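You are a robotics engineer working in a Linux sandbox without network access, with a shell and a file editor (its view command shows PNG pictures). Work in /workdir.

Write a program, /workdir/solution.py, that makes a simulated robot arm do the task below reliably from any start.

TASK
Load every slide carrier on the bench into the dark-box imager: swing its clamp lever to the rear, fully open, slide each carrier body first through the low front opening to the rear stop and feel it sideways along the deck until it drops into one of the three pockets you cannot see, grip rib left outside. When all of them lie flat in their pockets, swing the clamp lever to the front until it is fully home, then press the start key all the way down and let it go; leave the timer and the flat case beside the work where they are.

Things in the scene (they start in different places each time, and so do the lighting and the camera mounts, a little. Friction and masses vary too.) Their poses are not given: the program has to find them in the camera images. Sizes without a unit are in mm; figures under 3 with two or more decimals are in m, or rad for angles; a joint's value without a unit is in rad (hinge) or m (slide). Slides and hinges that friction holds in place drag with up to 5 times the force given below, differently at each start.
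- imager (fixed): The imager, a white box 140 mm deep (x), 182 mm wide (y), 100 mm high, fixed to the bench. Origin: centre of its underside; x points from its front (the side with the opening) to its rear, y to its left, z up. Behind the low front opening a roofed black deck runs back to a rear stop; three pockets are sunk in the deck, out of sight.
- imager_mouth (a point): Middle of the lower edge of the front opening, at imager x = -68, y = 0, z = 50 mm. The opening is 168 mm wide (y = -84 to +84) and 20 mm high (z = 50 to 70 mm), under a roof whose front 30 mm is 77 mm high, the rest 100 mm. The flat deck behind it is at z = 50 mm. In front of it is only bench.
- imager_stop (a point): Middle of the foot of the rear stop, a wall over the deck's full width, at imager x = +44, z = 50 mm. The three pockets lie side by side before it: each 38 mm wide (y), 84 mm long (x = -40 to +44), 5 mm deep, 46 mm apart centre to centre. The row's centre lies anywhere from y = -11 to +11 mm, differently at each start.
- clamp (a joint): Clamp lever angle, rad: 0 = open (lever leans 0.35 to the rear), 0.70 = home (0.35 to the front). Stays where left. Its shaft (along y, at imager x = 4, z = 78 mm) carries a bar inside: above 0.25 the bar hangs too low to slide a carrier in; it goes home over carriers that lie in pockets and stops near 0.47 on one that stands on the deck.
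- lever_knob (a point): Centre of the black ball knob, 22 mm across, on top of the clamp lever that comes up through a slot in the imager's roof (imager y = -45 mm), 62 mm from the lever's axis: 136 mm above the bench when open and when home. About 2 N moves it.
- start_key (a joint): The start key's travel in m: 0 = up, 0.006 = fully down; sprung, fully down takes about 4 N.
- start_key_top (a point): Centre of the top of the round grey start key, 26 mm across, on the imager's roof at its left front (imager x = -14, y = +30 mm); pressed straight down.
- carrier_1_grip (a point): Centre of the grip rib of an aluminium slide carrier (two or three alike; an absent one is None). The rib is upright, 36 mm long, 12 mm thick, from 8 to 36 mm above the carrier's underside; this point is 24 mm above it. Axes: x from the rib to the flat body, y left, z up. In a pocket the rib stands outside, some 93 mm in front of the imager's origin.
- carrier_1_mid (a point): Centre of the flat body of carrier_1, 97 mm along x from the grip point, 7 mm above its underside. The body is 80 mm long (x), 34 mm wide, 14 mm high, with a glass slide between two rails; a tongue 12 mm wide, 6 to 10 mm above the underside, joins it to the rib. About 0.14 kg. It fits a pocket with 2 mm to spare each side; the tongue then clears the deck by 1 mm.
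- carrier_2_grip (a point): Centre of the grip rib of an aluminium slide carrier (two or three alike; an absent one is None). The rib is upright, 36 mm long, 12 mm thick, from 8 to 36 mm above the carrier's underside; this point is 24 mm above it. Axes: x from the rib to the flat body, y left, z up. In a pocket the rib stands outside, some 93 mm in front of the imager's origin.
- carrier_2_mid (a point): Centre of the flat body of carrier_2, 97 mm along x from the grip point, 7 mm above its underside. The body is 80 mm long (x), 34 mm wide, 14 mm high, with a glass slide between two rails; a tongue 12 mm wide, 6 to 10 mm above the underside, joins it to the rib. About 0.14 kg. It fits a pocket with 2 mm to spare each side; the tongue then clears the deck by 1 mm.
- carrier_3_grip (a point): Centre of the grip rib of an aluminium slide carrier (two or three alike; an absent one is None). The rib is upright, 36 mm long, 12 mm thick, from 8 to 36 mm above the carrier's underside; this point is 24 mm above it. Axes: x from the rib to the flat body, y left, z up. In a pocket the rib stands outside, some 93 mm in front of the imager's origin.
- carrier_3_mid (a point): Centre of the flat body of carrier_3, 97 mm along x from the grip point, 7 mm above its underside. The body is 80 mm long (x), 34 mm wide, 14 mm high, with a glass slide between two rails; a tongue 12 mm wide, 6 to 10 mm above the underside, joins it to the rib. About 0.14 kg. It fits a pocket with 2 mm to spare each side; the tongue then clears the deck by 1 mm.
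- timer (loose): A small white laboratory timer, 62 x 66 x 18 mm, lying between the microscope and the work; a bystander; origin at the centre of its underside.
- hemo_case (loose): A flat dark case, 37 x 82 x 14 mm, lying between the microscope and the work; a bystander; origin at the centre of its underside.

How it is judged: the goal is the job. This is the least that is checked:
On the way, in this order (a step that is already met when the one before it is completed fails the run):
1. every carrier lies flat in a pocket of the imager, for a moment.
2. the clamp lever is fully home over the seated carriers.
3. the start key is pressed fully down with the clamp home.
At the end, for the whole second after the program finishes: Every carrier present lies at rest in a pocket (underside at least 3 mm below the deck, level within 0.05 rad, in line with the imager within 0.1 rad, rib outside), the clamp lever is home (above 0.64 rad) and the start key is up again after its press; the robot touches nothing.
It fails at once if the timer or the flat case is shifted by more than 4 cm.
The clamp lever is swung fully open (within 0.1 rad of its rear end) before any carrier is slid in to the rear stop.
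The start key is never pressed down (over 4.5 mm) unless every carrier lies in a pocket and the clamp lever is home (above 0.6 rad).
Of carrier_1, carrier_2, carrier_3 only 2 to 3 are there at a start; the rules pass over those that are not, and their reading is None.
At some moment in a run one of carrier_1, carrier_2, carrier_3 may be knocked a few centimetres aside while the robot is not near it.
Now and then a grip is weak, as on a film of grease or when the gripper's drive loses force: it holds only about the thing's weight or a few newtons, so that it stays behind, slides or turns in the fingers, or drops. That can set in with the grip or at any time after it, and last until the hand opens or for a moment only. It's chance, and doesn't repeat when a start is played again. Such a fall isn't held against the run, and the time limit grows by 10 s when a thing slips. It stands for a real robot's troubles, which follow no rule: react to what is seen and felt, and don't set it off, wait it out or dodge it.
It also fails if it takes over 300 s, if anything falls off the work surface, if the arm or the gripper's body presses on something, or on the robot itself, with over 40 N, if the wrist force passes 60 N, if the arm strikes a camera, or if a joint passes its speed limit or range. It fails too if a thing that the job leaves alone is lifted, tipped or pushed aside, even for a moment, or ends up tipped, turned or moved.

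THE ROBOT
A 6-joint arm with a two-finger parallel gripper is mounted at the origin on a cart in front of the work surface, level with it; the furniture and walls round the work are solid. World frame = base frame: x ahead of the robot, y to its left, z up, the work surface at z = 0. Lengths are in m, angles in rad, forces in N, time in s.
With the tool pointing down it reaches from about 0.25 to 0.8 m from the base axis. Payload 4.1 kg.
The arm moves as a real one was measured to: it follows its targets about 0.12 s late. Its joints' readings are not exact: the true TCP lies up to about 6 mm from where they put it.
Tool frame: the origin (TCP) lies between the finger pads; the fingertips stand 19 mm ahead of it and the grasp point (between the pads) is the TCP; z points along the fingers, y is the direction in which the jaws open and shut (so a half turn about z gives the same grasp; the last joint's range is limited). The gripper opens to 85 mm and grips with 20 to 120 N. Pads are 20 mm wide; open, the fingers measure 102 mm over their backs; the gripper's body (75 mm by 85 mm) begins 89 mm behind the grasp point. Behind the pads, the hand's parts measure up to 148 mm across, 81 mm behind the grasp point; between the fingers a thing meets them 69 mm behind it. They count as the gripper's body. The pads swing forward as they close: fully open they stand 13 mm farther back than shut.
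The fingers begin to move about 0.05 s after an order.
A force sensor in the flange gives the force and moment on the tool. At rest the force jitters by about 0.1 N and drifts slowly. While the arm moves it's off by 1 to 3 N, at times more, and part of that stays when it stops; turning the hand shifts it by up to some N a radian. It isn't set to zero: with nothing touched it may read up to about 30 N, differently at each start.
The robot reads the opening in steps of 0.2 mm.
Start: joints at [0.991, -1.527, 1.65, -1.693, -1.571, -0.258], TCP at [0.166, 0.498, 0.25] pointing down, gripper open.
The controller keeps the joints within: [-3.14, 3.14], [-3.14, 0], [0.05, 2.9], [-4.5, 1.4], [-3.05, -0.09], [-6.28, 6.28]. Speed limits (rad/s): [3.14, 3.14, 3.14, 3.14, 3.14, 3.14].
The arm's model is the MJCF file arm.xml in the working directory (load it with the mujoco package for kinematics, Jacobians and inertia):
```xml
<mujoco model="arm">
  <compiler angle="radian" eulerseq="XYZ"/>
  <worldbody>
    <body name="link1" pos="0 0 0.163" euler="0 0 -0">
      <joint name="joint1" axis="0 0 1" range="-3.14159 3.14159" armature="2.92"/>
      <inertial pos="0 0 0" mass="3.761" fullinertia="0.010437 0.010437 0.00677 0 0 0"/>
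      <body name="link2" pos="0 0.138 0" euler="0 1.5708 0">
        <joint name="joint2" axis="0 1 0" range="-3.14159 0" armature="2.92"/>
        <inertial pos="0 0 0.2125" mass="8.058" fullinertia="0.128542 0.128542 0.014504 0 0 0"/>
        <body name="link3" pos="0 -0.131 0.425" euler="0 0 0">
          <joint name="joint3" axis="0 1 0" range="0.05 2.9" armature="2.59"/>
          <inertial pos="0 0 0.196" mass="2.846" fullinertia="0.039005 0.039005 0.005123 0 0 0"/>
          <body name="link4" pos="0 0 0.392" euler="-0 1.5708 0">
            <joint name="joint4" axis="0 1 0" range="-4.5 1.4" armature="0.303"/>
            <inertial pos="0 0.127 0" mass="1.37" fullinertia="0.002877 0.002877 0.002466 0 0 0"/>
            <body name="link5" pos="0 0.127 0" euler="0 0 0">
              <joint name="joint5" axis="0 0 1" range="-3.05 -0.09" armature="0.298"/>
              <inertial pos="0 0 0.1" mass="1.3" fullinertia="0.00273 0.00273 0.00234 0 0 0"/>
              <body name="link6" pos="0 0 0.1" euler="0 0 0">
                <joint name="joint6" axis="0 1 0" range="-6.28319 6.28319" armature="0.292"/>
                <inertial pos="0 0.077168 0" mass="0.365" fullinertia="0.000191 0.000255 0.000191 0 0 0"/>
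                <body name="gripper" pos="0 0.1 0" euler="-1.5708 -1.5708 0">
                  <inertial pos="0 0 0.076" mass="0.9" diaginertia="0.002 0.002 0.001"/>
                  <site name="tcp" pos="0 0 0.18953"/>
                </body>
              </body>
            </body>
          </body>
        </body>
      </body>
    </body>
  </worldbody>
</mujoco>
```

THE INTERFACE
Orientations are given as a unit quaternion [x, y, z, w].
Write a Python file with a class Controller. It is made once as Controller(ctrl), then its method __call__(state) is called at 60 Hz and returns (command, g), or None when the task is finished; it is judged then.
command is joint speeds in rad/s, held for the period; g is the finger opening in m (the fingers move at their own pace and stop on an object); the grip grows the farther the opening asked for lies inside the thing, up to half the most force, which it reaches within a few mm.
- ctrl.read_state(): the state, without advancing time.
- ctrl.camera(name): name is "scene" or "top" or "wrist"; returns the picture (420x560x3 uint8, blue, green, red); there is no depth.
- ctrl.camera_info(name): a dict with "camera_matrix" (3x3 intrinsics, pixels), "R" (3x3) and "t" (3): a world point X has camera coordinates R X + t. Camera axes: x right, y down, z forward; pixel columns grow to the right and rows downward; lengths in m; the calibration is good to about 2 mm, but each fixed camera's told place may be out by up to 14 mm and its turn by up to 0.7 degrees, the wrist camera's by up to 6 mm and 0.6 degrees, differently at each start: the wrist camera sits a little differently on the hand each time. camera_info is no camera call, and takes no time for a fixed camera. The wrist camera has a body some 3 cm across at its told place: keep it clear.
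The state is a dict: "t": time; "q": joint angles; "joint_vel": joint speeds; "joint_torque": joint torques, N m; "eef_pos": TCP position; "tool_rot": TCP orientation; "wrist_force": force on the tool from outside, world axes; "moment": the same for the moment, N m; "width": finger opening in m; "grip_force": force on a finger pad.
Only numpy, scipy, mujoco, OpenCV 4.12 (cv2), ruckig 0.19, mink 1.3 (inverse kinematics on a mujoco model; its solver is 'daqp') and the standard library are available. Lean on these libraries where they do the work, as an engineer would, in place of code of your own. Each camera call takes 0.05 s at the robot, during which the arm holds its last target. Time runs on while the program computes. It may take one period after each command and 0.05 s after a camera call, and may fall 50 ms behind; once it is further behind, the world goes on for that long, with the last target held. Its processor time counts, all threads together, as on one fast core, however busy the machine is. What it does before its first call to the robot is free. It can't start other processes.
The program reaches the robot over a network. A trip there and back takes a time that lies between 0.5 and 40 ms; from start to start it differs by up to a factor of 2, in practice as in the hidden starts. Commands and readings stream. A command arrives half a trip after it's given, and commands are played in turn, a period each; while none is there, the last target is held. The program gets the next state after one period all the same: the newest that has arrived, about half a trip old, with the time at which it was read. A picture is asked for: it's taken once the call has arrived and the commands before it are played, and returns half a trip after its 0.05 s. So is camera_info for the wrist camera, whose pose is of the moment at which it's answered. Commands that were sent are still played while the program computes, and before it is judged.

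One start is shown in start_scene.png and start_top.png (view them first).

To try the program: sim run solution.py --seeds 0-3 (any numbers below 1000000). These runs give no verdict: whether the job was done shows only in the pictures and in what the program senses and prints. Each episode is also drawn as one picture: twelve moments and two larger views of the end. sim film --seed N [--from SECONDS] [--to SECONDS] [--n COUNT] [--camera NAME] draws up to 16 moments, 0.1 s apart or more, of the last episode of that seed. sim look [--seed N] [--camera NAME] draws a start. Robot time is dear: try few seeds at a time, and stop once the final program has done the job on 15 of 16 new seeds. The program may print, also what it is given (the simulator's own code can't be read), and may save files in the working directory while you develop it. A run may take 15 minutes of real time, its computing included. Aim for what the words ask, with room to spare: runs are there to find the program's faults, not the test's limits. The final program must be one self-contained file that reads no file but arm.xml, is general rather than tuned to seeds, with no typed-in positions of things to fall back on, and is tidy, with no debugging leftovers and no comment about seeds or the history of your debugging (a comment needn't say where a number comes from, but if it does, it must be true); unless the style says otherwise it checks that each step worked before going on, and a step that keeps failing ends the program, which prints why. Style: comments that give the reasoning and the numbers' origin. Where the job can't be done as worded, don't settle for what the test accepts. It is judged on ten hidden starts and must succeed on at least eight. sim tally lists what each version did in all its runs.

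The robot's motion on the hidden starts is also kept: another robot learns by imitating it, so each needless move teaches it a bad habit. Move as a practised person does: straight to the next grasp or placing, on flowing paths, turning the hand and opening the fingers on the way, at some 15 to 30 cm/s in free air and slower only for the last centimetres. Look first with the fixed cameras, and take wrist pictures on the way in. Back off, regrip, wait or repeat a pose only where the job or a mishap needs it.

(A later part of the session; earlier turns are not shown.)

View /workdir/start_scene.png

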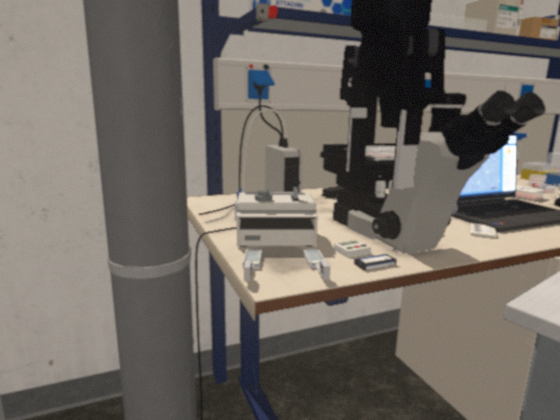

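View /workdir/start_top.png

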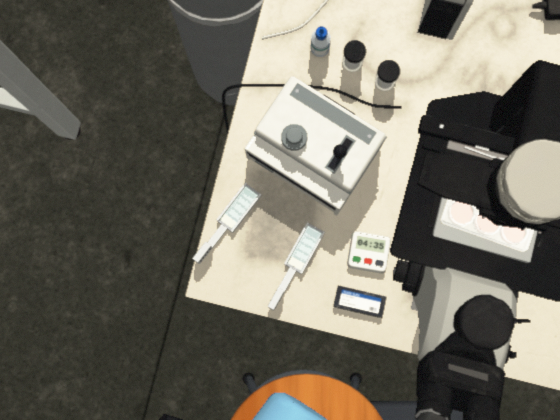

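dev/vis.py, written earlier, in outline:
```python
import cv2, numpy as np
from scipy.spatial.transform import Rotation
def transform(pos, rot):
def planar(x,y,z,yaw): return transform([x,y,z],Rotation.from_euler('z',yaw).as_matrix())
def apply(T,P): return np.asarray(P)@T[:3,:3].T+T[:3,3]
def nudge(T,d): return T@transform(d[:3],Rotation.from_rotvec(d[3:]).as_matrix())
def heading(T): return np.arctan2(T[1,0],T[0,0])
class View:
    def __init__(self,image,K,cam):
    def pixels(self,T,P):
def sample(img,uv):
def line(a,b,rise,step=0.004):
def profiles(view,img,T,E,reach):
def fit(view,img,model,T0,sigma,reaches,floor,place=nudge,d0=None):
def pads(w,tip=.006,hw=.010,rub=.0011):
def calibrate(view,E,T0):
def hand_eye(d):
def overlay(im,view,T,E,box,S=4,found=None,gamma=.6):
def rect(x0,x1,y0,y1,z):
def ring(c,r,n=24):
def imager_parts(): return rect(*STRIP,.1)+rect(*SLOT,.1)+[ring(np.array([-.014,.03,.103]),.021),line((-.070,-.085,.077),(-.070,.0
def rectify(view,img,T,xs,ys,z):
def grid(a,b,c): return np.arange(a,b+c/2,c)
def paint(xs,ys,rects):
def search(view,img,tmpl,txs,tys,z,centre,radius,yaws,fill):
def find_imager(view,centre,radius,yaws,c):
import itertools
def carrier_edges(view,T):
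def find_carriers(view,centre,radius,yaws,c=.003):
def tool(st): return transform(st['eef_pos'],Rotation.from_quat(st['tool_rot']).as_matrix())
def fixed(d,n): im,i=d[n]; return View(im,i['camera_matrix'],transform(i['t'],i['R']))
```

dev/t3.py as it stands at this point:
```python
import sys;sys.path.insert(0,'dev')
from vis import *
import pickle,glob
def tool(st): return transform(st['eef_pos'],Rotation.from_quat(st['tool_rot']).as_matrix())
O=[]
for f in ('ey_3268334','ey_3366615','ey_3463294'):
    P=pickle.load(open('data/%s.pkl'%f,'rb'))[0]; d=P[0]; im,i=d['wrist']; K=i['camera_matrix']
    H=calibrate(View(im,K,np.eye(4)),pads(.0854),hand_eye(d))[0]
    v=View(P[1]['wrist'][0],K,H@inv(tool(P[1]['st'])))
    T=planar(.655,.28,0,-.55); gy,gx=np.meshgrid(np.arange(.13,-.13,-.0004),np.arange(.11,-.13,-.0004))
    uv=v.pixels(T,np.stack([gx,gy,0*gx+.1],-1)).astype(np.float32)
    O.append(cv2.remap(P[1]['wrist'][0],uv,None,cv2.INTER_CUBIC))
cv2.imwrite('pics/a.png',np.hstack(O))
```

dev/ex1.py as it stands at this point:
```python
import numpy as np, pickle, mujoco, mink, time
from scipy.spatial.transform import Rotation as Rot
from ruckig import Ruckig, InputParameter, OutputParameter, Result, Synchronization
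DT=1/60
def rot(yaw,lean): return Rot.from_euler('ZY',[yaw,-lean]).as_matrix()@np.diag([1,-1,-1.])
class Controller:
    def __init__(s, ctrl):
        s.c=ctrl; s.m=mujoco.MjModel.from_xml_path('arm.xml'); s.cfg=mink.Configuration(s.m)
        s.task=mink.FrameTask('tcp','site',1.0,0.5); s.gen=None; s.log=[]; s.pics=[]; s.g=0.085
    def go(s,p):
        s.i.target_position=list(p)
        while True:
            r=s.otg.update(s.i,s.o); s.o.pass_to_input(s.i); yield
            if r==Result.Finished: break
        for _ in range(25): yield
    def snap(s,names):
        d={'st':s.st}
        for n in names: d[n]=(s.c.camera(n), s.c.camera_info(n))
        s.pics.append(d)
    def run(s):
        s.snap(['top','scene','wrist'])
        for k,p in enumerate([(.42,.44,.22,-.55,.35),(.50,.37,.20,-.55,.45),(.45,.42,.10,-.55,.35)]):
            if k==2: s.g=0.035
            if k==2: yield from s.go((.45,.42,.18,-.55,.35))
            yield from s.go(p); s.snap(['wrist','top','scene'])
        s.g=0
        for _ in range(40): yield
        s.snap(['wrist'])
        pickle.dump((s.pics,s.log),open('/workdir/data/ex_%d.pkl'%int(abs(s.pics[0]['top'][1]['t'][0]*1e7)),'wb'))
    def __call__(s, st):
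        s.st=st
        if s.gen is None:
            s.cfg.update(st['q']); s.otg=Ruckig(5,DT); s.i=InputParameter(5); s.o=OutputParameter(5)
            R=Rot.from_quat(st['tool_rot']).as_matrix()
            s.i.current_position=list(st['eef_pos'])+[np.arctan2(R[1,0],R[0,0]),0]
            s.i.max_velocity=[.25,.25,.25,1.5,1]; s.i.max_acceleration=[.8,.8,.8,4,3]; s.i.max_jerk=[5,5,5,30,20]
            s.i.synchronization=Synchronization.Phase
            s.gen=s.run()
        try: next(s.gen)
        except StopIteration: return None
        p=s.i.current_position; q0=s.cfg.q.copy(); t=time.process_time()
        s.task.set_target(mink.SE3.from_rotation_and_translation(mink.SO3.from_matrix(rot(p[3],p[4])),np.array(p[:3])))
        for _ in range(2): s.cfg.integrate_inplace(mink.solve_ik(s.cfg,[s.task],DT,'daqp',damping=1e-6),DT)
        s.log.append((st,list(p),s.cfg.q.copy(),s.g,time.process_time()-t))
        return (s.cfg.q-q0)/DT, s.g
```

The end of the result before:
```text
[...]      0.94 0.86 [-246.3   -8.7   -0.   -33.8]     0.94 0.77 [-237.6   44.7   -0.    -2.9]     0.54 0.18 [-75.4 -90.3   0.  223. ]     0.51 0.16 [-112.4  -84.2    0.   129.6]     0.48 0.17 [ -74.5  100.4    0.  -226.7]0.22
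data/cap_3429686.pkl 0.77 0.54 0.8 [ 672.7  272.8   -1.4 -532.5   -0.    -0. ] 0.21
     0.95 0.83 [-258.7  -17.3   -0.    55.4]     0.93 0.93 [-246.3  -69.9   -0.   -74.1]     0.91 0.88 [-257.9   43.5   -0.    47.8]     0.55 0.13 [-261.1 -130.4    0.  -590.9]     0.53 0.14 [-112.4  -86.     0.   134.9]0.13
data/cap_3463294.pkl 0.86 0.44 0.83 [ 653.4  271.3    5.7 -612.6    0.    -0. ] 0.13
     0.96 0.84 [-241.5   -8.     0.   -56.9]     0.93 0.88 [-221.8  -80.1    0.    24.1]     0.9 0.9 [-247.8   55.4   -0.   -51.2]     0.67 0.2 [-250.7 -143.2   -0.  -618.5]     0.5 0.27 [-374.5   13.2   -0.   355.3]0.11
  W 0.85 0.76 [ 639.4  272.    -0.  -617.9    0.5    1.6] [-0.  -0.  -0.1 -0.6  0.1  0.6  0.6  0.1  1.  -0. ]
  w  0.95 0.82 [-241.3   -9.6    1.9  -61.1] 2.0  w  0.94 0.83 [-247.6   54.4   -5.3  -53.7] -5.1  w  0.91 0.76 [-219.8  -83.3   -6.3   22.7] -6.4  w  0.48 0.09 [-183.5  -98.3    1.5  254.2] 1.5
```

```bash
cd /workdir; cat > dev/t5.py <<'E'
import sys;sys.path.insert(0,'dev')
from vis import *
import pickle,glob,time
np.set_printoptions(precision=1,suppress=True,linewidth=170)
O=[]
for f in ('ex_3409250','ey_3404586'):
    P=pickle.load(open('data/%s.pkl'%f,'rb'))[0]; d=P[0]; im,i=d['wrist']; K=i['camera_matrix']
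    H=calibrate(View(im,K,np.eye(4)),pads(.0854),hand_eye(d))[0]
    im=P[3]['wrist'][0];v=View(im,K,H@inv(tool(P[3]['st'])))
    o=0
    for s,C in find_carriers(v,(.51,.36,0),.12,-.55+grid(-.6,.6,.075))[:3]:
        if s<.7: continue
        C,q,_,F=fit(v,v.blue,lambda U:carrier_edges(v,U),C,[.005,.005,1e-4,1e-4,1e-4,.05],(5,3,2),.015)
        o=overlay(im,v,C,F[3],(160,40,420,320),4,F) if o is 0 else np.where((lambda a:(a.max(2)==255)&(a.min(2)==0))(n:=overlay(im,v,C,F[3],(160,40,420,320),4,F))[...,None],n,o)
    O.append(o)
cv2.imwrite('pics/a.png',np.hstack(O))
E
python dev/t5.py 2>/dev/null
```

View /workdir/pics/a.png

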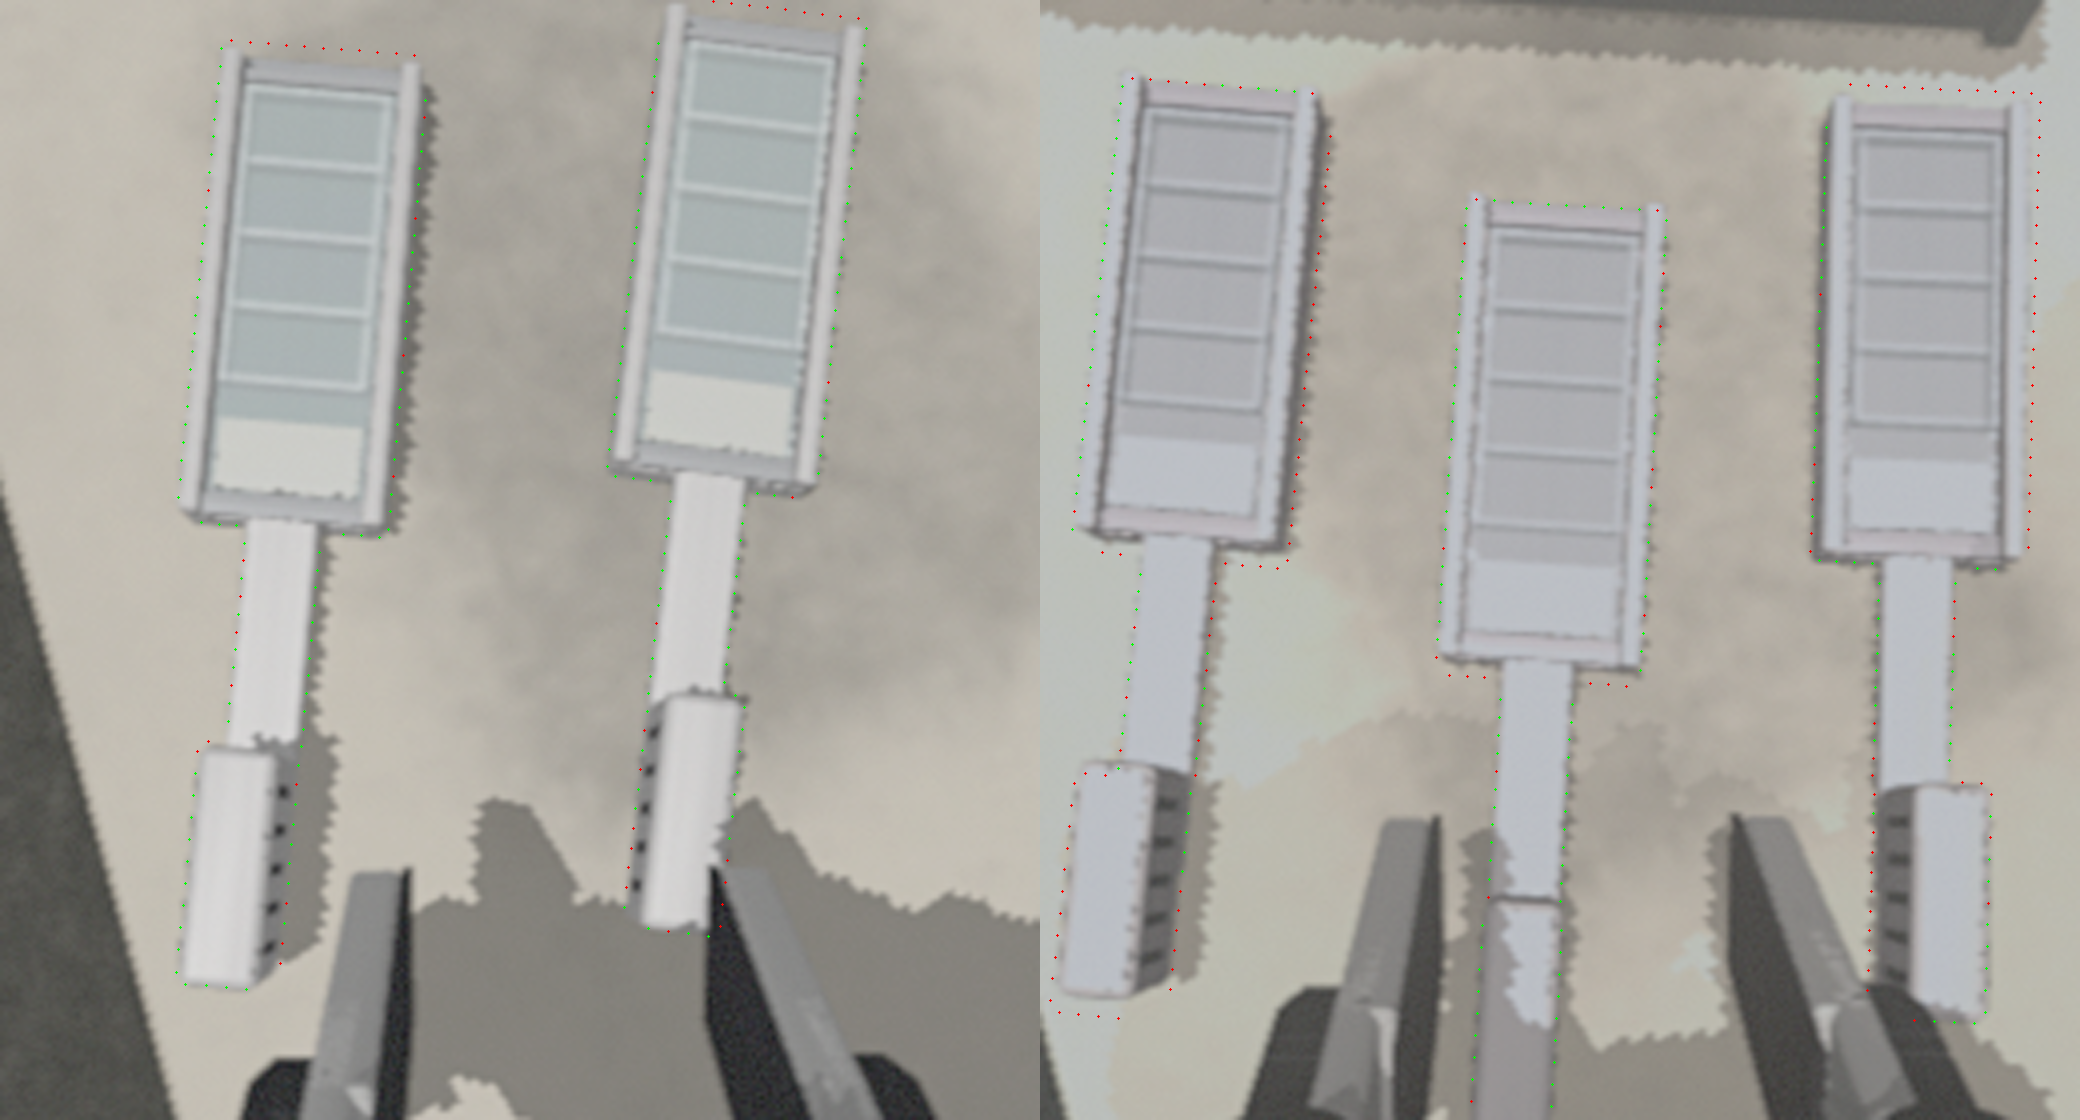

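```bash
cd /workdir; cat > dev/t6.py <<'E'
import sys;sys.path.insert(0,'dev')
from vis import *
import pickle,glob
for f,k in (('ex_3409250',3),('ey_3366615',1),('ey_3268334',1),('ey_3463294',3)):
    im=pickle.load(open('data/%s.pkl'%f,'rb'))[0][k]['wrist'][0].astype(float).mean(2)
    pts=[]
    for r in range(2,330,2):
        row=im[r]; th=.6*np.median(im[5:60,130:150]) if 0 else 85
        j=np.argmax(row[30:]>th)+30; pts.append((r,j-(row[j]-th)/(row[j]-row[j-1]+1e-9)))
    p=np.array(pts); w=np.ones(len(p),bool)
    for t in (10,4,2,1,1):
        c=np.polyfit(p[w,0]-165,p[w,1],2); w=abs(np.polyval(c,p[:,0]-165)-p[:,1])<t
    print(f,w.sum(),c,'sag',c[0]*165**2)
E
python dev/t6.py
sed -i 's/^BOXES=.*/BOXES=np.array([[(.057,-.0168,.001),(.1368,.0168,.012)],[(.018,-.0058,.0065),(.057,.0058,.0095)],[(-.0178,-.0058,.009),(.0178,.0058,.0345)]])/; s/^STRIP=.*/STRIP=(.039,.063,-.075,.075); SLOT=(-.0296,.034,-.0545,-.0358)/; s/,.021),line/,.0215),line/' dev/vis.py;  python dev/t4.py 2>&1 | grep -iE '^  w' | cut -c1-190
```

```text
ex_3409250 164 [-4.17880441e-07  2.78061579e-01  1.60583834e+02] sag -0.011376794995719313
ey_3366615 143 [-9.01571170e-07  2.38371388e-01  1.06708819e+02] sag -0.024545275100035527
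ey_3268334 144 [6.72740434e-07 2.42945318e-01 1.00439601e+02] sag 0.018315358310134335
ey_3463294 164 [-5.24415887e-07  2.58366813e-01  1.24826527e+02] sag -0.01427722252446246
  W 0.85 0.78 [ 646.7  273.5   -0.5 -580.    -1.9    1.1] [ 0.3  0.2 -0.2 -0.2  0.1  0.1  0.1  0.1  0.6  0. ]
  w  0.93 0.86 [-258.6  -18.4    0.    63.8] -0.9  w  0.87 0.72 [-233.1   44.4    1.6   -7.9] 0.7  w  0.85 0.75 [-256.7  -89.4   -1.3   52.4] -2.4  w  0.59 0.05 [-166.6   78.     0.1  384.4]
  W 0.84 0.75 [ 634.9  271.1   -0.2 -557.2   -1.2    0.9] [ 0.1  0.1 -0.2 -0.2  0.2  0.3  0.3 -0.   0.1  0. ]
  w  0.92 0.64 [-229.7   42.1    4.8    7.4] 4.4  w  0.89 0.76 [-248.7  -87.     2.3   82.6] 1.7  w  0.89 0.68 [-241.6  -12.4    3.7  -35.5] 3.1  w  0.41 0.12 [-313.1 -123.9    1.1  422.9] 0
  W 0.87 0.74 [ 653.6  284.2   -0.3 -595.2   -1.4    1.9] [ 0.1  0.1 -0.2 -0.1  0.1 -0.1  0.1  0.  -0.2  0. ]
  w  0.96 0.75 [-243.6  -18.9    4.    65.8] 3.3  w  0.9 0.69 [-243.7  -74.1   -0.7  -76.1] -1.5  w  0.53 0.25 [-288.    33.7   -1.9  308.5] -2.5  w  0.53 0.16 [-174.    73.9   -0.3  294.3] 
  W 0.86 0.8 [ 656.8  277.6   -0.7 -613.    -1.3    0.7] [ 0.1  0.1 -0.  -0.1  0.1  0.1  0.1  0.1  0.1  0. ]
  w  0.93 0.72 [-241.3  -13.2    3.8   -2.3] 2.8  w  0.87 0.76 [-220.1  -78.6   -2.3   17.8] -3.4  w  0.82 0.66 [-224.8   50.5   -0.4  -18.8] -1.4  w  0.6 0.05 [-178.8   83.8   -0.9  240.6] 
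  W 0.85 0.82 [ 639.3  272.     0.  -617.7    1.3    2.2] [-0.  -0.  -0.1 -0.5 -0.  -0.  -0.1 -0.1  0.4 -0. ]
  w  0.95 0.71 [-241.4   -9.5    5.7  -59.7] 5.9  w  0.94 0.76 [-247.6   53.2    1.4  -51.7] 1.8  w  0.91 0.75 [-219.9  -80.8    2.2   20.9] 2.4  w  0.48 0.06 [-186.5  -98.3    1.1  243.3] 1
```

```bash
cd /workdir; cat > dev/t7.py <<'E'
import sys;sys.path.insert(0,'dev')
from vis import *
import pickle,glob,mujoco,mink
np.set_printoptions(precision=3,suppress=True,linewidth=170)
d=pickle.load(open('data/ex_3409250.pkl','rb'))[0][1]
def ray(n,u,v):
    i=d[n][1];R=np.array(i['R']);return -R.T@i['t'],R.T@np.linalg.solve(i['camera_matrix'],[u,v,1])
def tri(a,b):
    o,r=ray('top',*a);p,s=ray('scene',*b);l=np.linalg.lstsq(np.c_[r,-s],p-o,rcond=None)[0];return o+l[0]*r,p+l[1]*s
print('lamp',tri((552,202),(380,33)),'port',tri((488,340),(428,87)),'arm',tri((430,185),(338,60)))
m=mujoco.MjModel.from_xml_path('arm.xml');cfg=mink.Configuration(m);task=mink.FrameTask('tcp','site',1.,.5)
I=planar(.645,.265,0,-.56)
for name,p in (('knob',(.047,-.045,.14)),('knob front',(0,-.045,.14)),('key',(-.014,.03,.125)),('pocket',(-.095,-.06,.073)),('pick',(-.25,-.12,.027))):
  for lean in (0,.2,.35,.5):
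    cfg.update(d['st']['q']); R=Rotation.from_euler('ZY',[-.56,-lean]).as_matrix()@np.diag([1,-1,-1.])
    task.set_target(mink.SE3.from_matrix(transform(apply(I,p),R)))
    for _ in range(30): cfg.integrate_inplace(mink.solve_ik(cfg,[task],.1,'daqp',damping=1e-6),.1)
    e,w=cfg.data.xpos[3],cfg.data.xpos[4]; seg=e+np.linspace(0,1,50)[:,None]*(w-e)
    lamp=np.maximum(np.hypot(seg[:,0]-.51,seg[:,1]-.04)-.055,0); lamp=np.hypot(lamp,np.maximum(seg[:,2]-.47,0)).min()
    print(name,lean,'elbow',e,'w1',w,'lamp',round(lamp,3),'at x=.33',seg[np.argmin(abs(seg[:,0]-.33))])
cv2.imwrite('pics/a.png',cv2.resize((255*(d['scene'][0][0:280,200:560]/255)**.5).astype(np.uint8),None,fx=3,fy=3,interpolation=cv2.INTER_CUBIC))
E
python dev/t7.py
```

View /workdir/pics/a.png

```text
lamp (array([0.513, 0.036, 0.46 ]), array([0.496, 0.025, 0.462])) port (array([0.356, 0.084, 0.335]), array([0.342, 0.076, 0.337])) arm (array([0.542, 0.164, 0.401]), array([0.518, 0.142, 0.401]))
knob 0 elbow [0.199 0.027 0.537] w1 [0.574 0.065 0.43 ] lamp 0.0 at x=.33 [0.329 0.041 0.5  ]
knob 0.2 elbow [0.173 0.034 0.55 ] w1 [0.534 0.092 0.409] lamp 0.0 at x=.33 [0.328 0.059 0.489]
knob 0.35 elbow [0.161 0.04  0.555] w1 [0.508 0.111 0.386] lamp 0.015 at x=.33 [0.33  0.075 0.472]
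knob 0.5 elbow [0.155 0.046 0.556] w1 [0.484 0.13  0.359] lamp 0.038 at x=.33 [0.33  0.091 0.451]
knob front 0 elbow [0.172 0.032 0.55 ] w1 [0.541 0.087 0.43 ] lamp 0.0 at x=.33 [0.33  0.056 0.499]
knob front 0.2 elbow [0.147 0.038 0.56 ] w1 [0.502 0.113 0.409] lamp 0.018 at x=.33 [0.328 0.076 0.483]
knob front 0.35 elbow [0.136 0.043 0.563] w1 [0.475 0.132 0.388] lamp 0.043 at x=.33 [0.33  0.094 0.463]
knob front 0.5 elbow [0.133 0.049 0.564] w1 [0.452 0.151 0.361] lamp 0.07 at x=.33 [0.328 0.112 0.44 ]
key 0 elbow [0.217 0.061 0.524] w1 [0.582 0.151 0.415] lamp 0.035 at x=.33 [0.329 0.088 0.49 ]
key 0.2 elbow [0.194 0.068 0.535] w1 [0.544 0.178 0.396] lamp 0.066 at x=.33 [0.33  0.111 0.481]
key 0.35 elbow [0.183 0.075 0.539] w1 [0.517 0.198 0.375] lamp 0.091 at x=.33 [0.333 0.13  0.466]
key 0.5 elbow [0.178 0.083 0.54 ] w1 [0.493 0.217 0.349] lamp 0.115 at x=.33 [0.332 0.149 0.447]
pocket 0 elbow [0.137 0.04  0.563] w1 [0.465 0.118 0.363] lamp 0.035 at x=.33 [0.331 0.086 0.444]
pocket 0.2 elbow [0.122 0.046 0.568] w1 [0.428 0.144 0.344] lamp 0.077 at x=.33 [0.328 0.112 0.417]
pocket 0.35 elbow [0.117 0.053 0.568] w1 [0.403 0.164 0.324] lamp 0.108 at x=.33 [0.327 0.134 0.388]
pocket 0.5 elbow [0.121 0.063 0.566] w1 [0.381 0.183 0.298] lamp 0.138 at x=.33 [0.328 0.158 0.353]
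pick 0 elbow [0.059 0.032 0.583] w1 [0.325 0.141 0.317] lamp 0.156 at x=.33 [0.325 0.141 0.317]
pick 0.2 elbow [0.055 0.038 0.583] w1 [0.294 0.168 0.301] lamp 0.196 at x=.33 [0.294 0.168 0.301]
pick 0.35 elbow [0.059 0.048 0.581] w1 [0.273 0.188 0.284] lamp 0.225 at x=.33 [0.273 0.188 0.284]
pick 0.5 elbow [0.07  0.064 0.577] w1 [0.253 0.209 0.263] lamp 0.252 at x=.33 [0.253 0.209 0.263]
```

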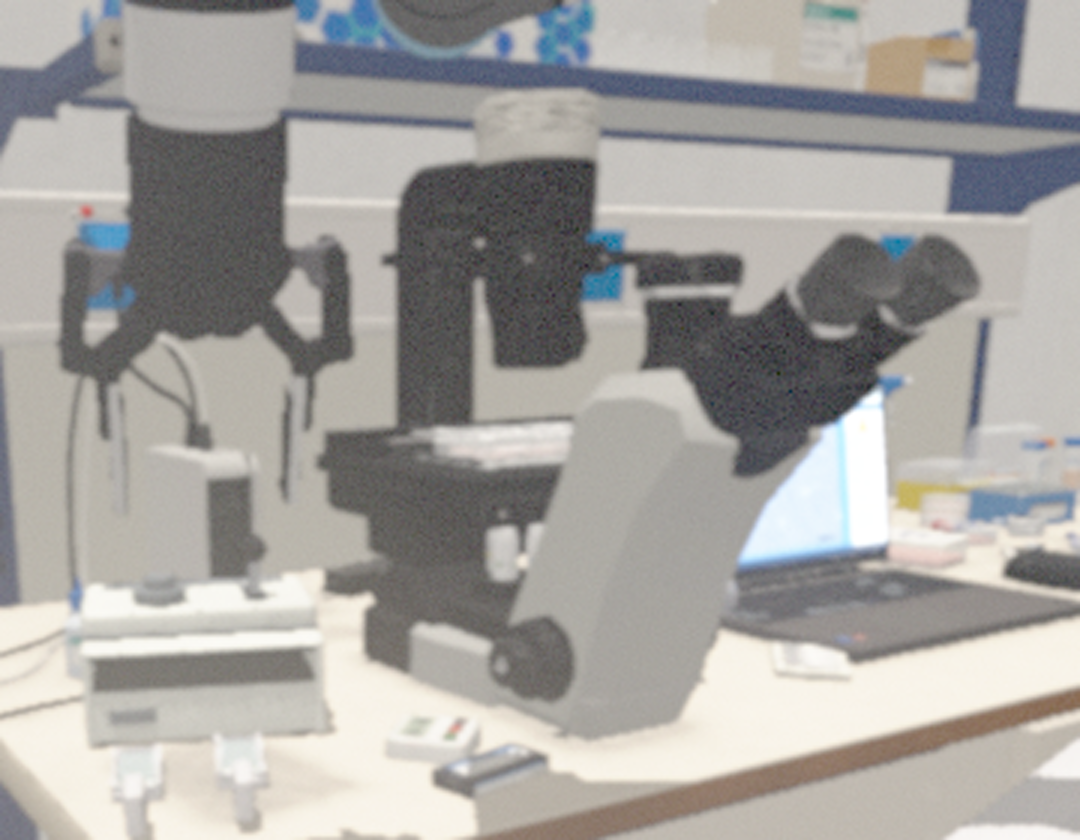

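```bash
cd /workdir; cat > dev/clear.py <<'E'
import sys;sys.path.insert(0,'dev')
from vis import *
import pickle,glob,mujoco,mink
np.set_printoptions(precision=3,suppress=True,linewidth=170)
# microscope as point cloud, frame of capture 3409250 (imager seen by top cam at .658,.2665)
def cyl(x,y,r,z0,z1): return [(x+k*r*np.cos(a),y+k*r*np.sin(a),z) for a in np.linspace(0,6.28,24) for z in np.arange(z1,z0,-.01) for k in (1,.5)]
def ball(c,r): return [np.array(c)+r*np.array([np.cos(a)*np.cos(b),np.sin(a)*np.cos(b),np.sin(b)]) for a in np.linspace(0,6.28,16) for b in np.linspace(-1.5,1.5,9)]
M=dict(lamp=cyl(.51,.034,.052,.27,.46),port=cyl(.353,.082,.038,.25,.336),head=cyl(.295,.1,.05,.2,.31),eye=ball((.207,.15,.322),.025)+ball((.235,.143,.305),.025)+ball((.19,.09,.322),.025),
  stage=[(x,.178-(x-.457)*.28,.21) for x in np.arange(.45,.67,.01)],body=cyl(.37,.08,.06,0,.25))
M={k:np.array(v) for k,v in M.items()}
m=mujoco.MjModel.from_xml_path('arm.xml');cfg=mink.Configuration(m);task=mink.FrameTask('tcp','site',1.,.5)
def segd(P,a,b): t=np.clip((P-a)@(b-a)/((b-a)@(b-a)),0,1); return np.linalg.norm(P-a-t[:,None]*(b-a),axis=1).min()
def caps(q):
    cfg.update(q);D=cfg.data; e,w,w2,w3=D.xpos[3:7].copy(); ax=(w2-w)/.127
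    return [(e,w,.042),(w-.02*ax,w2,.043),(w2,w3,.043),(w3,D.site_xpos[0]+(w3-D.site_xpos[0])*.3,.05),(D.xpos[2].copy(),e+.131*ax,.055)]
def clearance(q,shift=0):
    C=caps(q); return min((segd(P+shift,a,b)-r,k) for k,P in M.items() for a,b,r in C)
def ik(T):
    cfg.update(np.array([.6,-1.3,1.7,-1.9,-1.57,1.0])); task.set_target(mink.SE3.from_matrix(T))
    for _ in range(30): cfg.integrate_inplace(mink.solve_ik(cfg,[task],.1,'daqp',damping=1e-6),.1)
    return cfg.q.copy()
if __name__=='__main__':
  I=planar(.655,.262,0,-.58)
  for name,p,rolls in (('knob',(.047,-.045,.14),(0,.3,.5,.7)),('key',(-.014,.03,.125),(0,.3,.5)),('pocket',(-.095,-.06,.073),(0,)),('pocket mid',(-.095,0,.073),(0,)),('pick',(-.245,-.085,.027),(0,)),('pick',(-.245,-.12,.027),(0,)),('pick mid',(-.245,-.015,.027),(0,))):
   for roll in rolls:
    print(name,roll,end=': ')
    for lean in (0,.2,.35,.5,.65,.8,.95,1.1):
      R=Rotation.from_euler('ZYX',[-.58,-lean,-roll]).as_matrix()@np.diag([1,-1,-1.])
      c=clearance(ik(transform(apply(I,p),R))); print('%4.2f %4d %-5s'%(lean,c[0]*1e3,c[1]),end=' |')
    print()
  d=pickle.load(open('data/ex_3409250.pkl','rb'))[0][2]; O=[]
  for n in('top','scene'):
    v=fixed(d,n); im=cv2.resize((255*(d[n][0]/255)**.6).astype(np.uint8),None,fx=1.7,fy=1.7)
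    for P in M.values():
        for p in v.pixels(np.eye(4),P[::3]): cv2.circle(im,tuple((p*1.7).astype(int)),1,(0,255,0),-1)
    for a,b,r in caps(d['st']['q'])[:3]:
        for x in(a,b): cv2.circle(im,tuple((v.pixels(np.eye(4),x)*1.7).astype(int)),int(1.7*r*v.K[0,0]/apply(v.cam,x)[2]),(0,0,255),1)
    O.append(im)
  cv2.imwrite('pics/a.png',np.hstack(O))
E
python dev/clear.py
```

View /workdir/pics/a.png

```text
knob 0: 0.00  -39 lamp  |0.20  -41 lamp  |0.35  -36 lamp  |0.50  -17 lamp  |0.65    4 lamp  |0.80   -8 port  |0.95  -12 port  |1.10  -30 stage |
knob 0.3: 0.00  -26 lamp  |0.20    0 lamp  |0.35   21 lamp  |0.50   41 lamp  |0.65   55 port  |0.80   42 port  |0.95   33 port  |1.10   21 stage |
knob 0.5: 0.00  -21 eye   |0.20    7 eye   |0.35   24 eye   |0.50   37 eye   |0.65   47 eye   |0.80   53 eye   |0.95   56 eye   |1.10   52 port  |
knob 0.7: 0.00  -28 eye   |0.20  -16 eye   |0.35   -1 eye   |0.50   10 eye   |0.65   20 eye   |0.80   28 eye   |0.95   32 eye   |1.10   34 eye   |
key 0: 0.00   -1 lamp  |0.20   29 lamp  |0.35   51 lamp  |0.50   56 port  |0.65   48 port  |0.80   46 port  |0.95   38 stage |1.10   38 head  |
key 0.3: 0.00    5 eye   |0.20   32 eye   |0.35   47 eye   |0.50   60 eye   |0.65   68 eye   |0.80   73 eye   |0.95   75 eye   |1.10   73 head  |
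key 0.5: 0.00  -10 eye   |0.20   10 eye   |0.35   25 eye   |0.50   38 eye   |0.65   48 eye   |0.80   55 eye   |0.95   60 eye   |1.10   63 eye   |
pocket 0: 0.00  -22 lamp  |0.20    4 port  |0.35   -2 port  |0.50    2 port  |0.65   -3 head  |0.80   -2 head  |0.95    1 eye   |1.10    6 eye   |
pocket mid 0: 0.00   16 lamp  |0.20   38 port  |0.35   35 port  |0.50   38 port  |0.65   36 head  |0.80   35 head  |0.95   36 eye   |1.10   37 eye   |
pick 0: 0.00  -10 port  |0.20   -2 head  |0.35    0 eye   |0.50   -6 eye   |0.65   -1 eye   |0.80    9 eye   |0.95   23 eye   |1.10   38 eye   |
pick 0: 0.00  -37 port  |0.20  -36 head  |0.35  -26 eye   |0.50  -32 eye   |0.65  -24 eye   |0.80   -7 eye   |0.95    9 eye   |1.10   25 eye   |
pick mid 0: 0.00   38 port  |0.20   44 head  |0.35   41 eye   |0.50   38 eye   |0.65   40 eye   |0.80   47 eye   |0.95   55 eye   |1.10   65 eye   |
```

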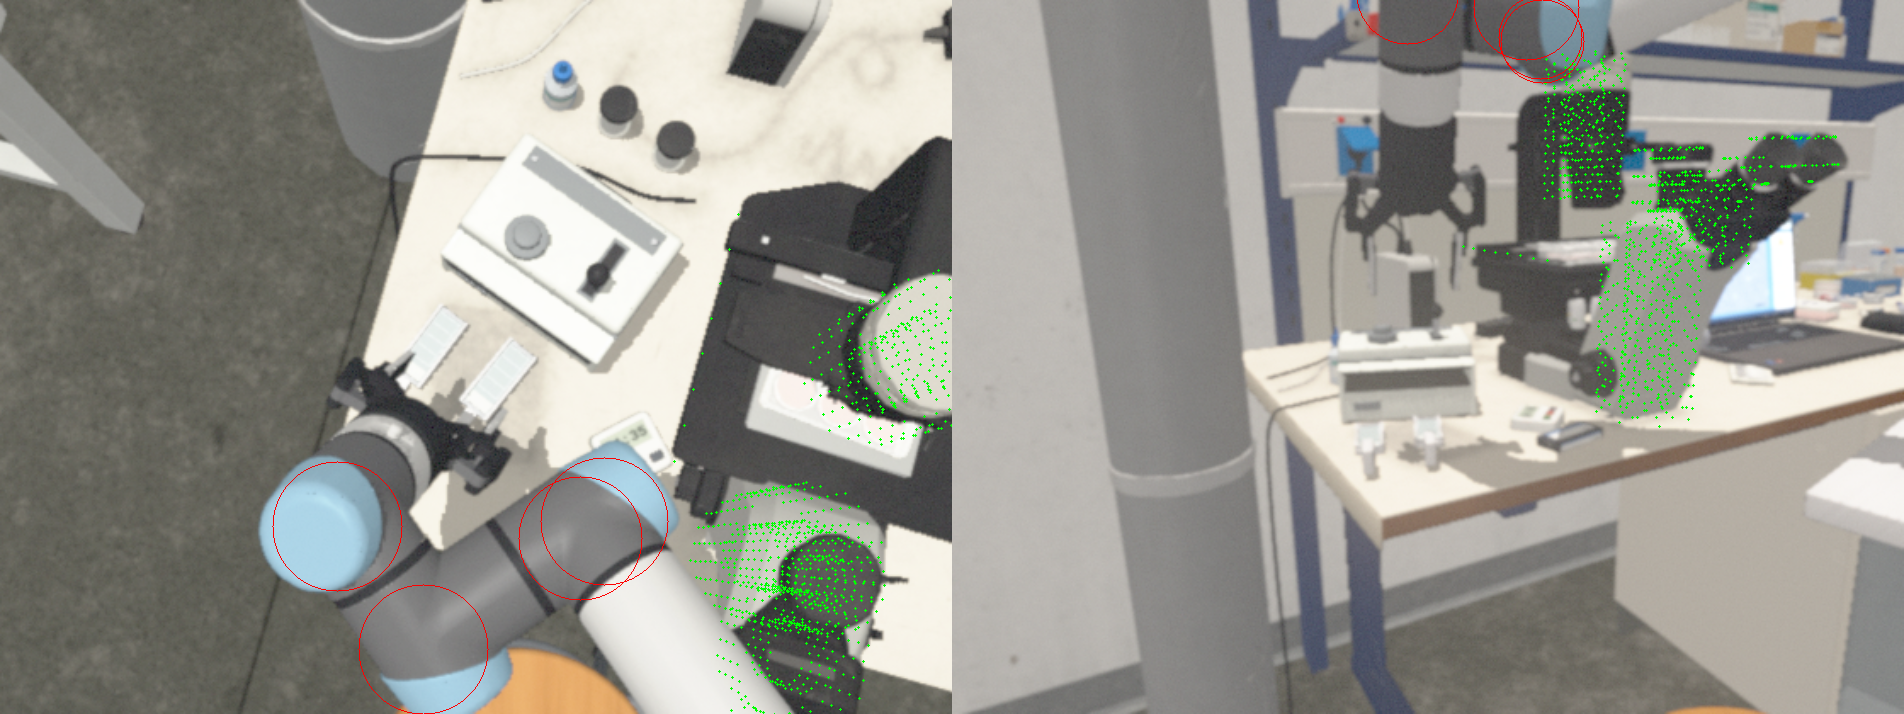

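```bash
cd /workdir; python - <<'E'
s=open('dev/ex1.py').read()
a=s.index("        for k,p in enumerate"); b=s.index("        pickle.dump")
s=s[:a]+'''        s.g=0
        def I(x,y,z,l): c,n=np.cos(-.62),np.sin(-.62); return (.655+c*x-n*y,.272+n*x+c*y,z,-.62,l)
        def creep(p):
            s.i.max_velocity=[.02,.02,.02,1,1]; s.i.target_position=list(p); k=0
            while True:
                r=s.otg.update(s.i,s.o); s.o.pass_to_input(s.i); yield
                k+=1
                if k==20: t0=s.st['joint_torque'].copy()
                if k>20:
                    dt=s.st['joint_torque']-t0; t0+=.03*dt
                    if abs(dt[0])>5: print('contact',s.st['t'],s.st['eef_pos'],dt); break
                if r==Result.Finished: print('free',p); break
            s.snap(['top','scene']); s.i.max_velocity=[.25,.25,.25,1.5,1]
        yield from s.go(I(-.14,0,.15,0.))
        yield from s.go(I(-.11,-.02,.075,0.))
        yield from creep(I(-.11,-.11,.075,0.))
        yield from s.go(I(-.14,0,.1,0.))
'''+s[b:]
s=s.replace("data/ex_","data/ez_")
open('dev/ex3.py','w').write(s)
E
sim run dev/ex3.py --seeds 0; python - <<'E'
import pickle,cv2,numpy as np
P,L=pickle.load(open('/workdir/data/ez_3409250.pkl','rb'))
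np.set_printoptions(precision=2,suppress=True,linewidth=150)
for st,p,q,g,_ in L[200::15]: print(round(st['t'],2),np.array(p[:3])*1e3,st['joint_torque'],(q-st['q'])*1e3)
cv2.imwrite('/workdir/pics/a.png',cv2.resize((255*(np.hstack([P[1]['top'][0],P[1]['scene'][0]])/255)**.6).astype(np.uint8),None,fx=1.6,fy=1.6))
E
```

View /workdir/pics/a.png

```text
seed 0: stopped at 3.18 s: the arm or the gripper's body pressed on something with over 40 N (arm forearm on microscope_c3) (3.18 s)
  peaks (forces smoothed over 0.04 s; joint_speed as a share of its limit): {'wrist_N': 7.06, 'joint_speed': 0.29}
seed 0 drawn, picture: /workdir/pics/film_19_0.png
1 run
Traceback (most recent call last):
  File "<stdin>", line 2, in <module>
FileNotFoundError: [Errno 2] No such file or directory: '/workdir/data/ez_3409250.pkl'
```

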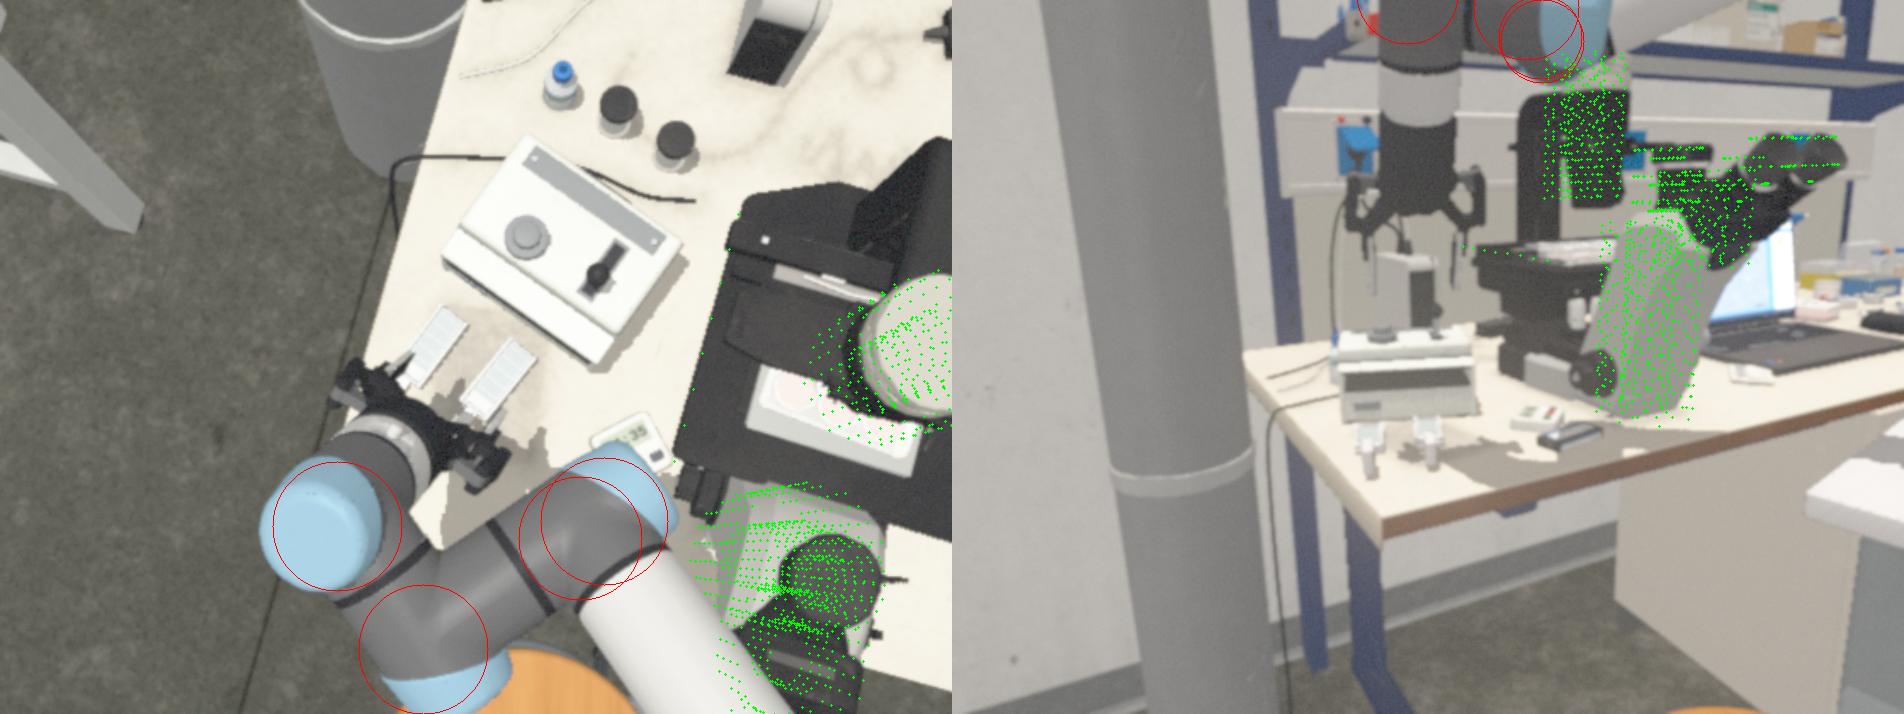

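```bash
cd /workdir; cat > dev/mkprobe.py <<'E'
import sys
s=open('dev/ex1.py').read()
a=s.index("        for k,p in enumerate"); b=s.index("    def __call__")
s=s[:a]+'''        s.g=0
        def I(x,y,z,l): c,n=np.cos(-.62),np.sin(-.62); return (.655+c*x-n*y,.272+n*x+c*y,z,-.62,l)
        def creep(p,tag):
            s.i.max_velocity=[.012,.012,.012,1,1]; s.i.target_position=list(p); k=0; H=[]
            while True:
                r=s.otg.update(s.i,s.o); s.o.pass_to_input(s.i); yield
                k+=1; H.append(s.st['joint_torque'])
                if k>30:
                    dt=H[-1]-np.mean(H[-12:-6],0)
                    if np.linalg.norm(dt[:3])>2.5:
                        e=s.st['eef_pos']-[.655,.272,0]; print('contact',tag,round(s.st['t'],2),'y=%.1f'%(1e3*(e[0]*.581+e[1]*.814)),dt.round(1),s.st['q'].round(4).tolist())
                        break
                if r==Result.Finished: print('free',tag); break
            s.i.max_velocity=[.25,.25,.25,1.5,1]; s.i.current_velocity=[0]*5; s.i.current_acceleration=[0]*5
        yield from s.go(I(-.2,.03,.15,.3))
        for x,y0,y1,z,l in %s:
            yield from s.go(I(x,y0+.02,z,l)); yield from s.go(I(x,y0,z,l))
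            yield from creep(I(x,y1,z,l),(x,z,l))
            yield from s.go(I(x,y0+.02,z,l))
'''.replace('%s',sys.argv[1])+s[b:]
s=s.replace("range(25): yield","range(4): yield")
open('dev/ex3.py','w').write(s)
E
python dev/mkprobe.py "[(-.1,0,-.09,.072,l) for l in (.2,.35,.5,.7,.9,1.1)]"; sim run dev/ex3.py --seeds 0
```

```text
seed 0: stopped at 3.36 s: the arm or the gripper's body pressed on something with over 40 N (arm forearm on microscope_c3) (3.36 s)
  peaks (forces smoothed over 0.04 s; joint_speed as a share of its limit): {'wrist_N': 1.46, 'joint_speed': 0.37}
seed 0 drawn, picture: /workdir/pics/film_20_0.png
1 run
```

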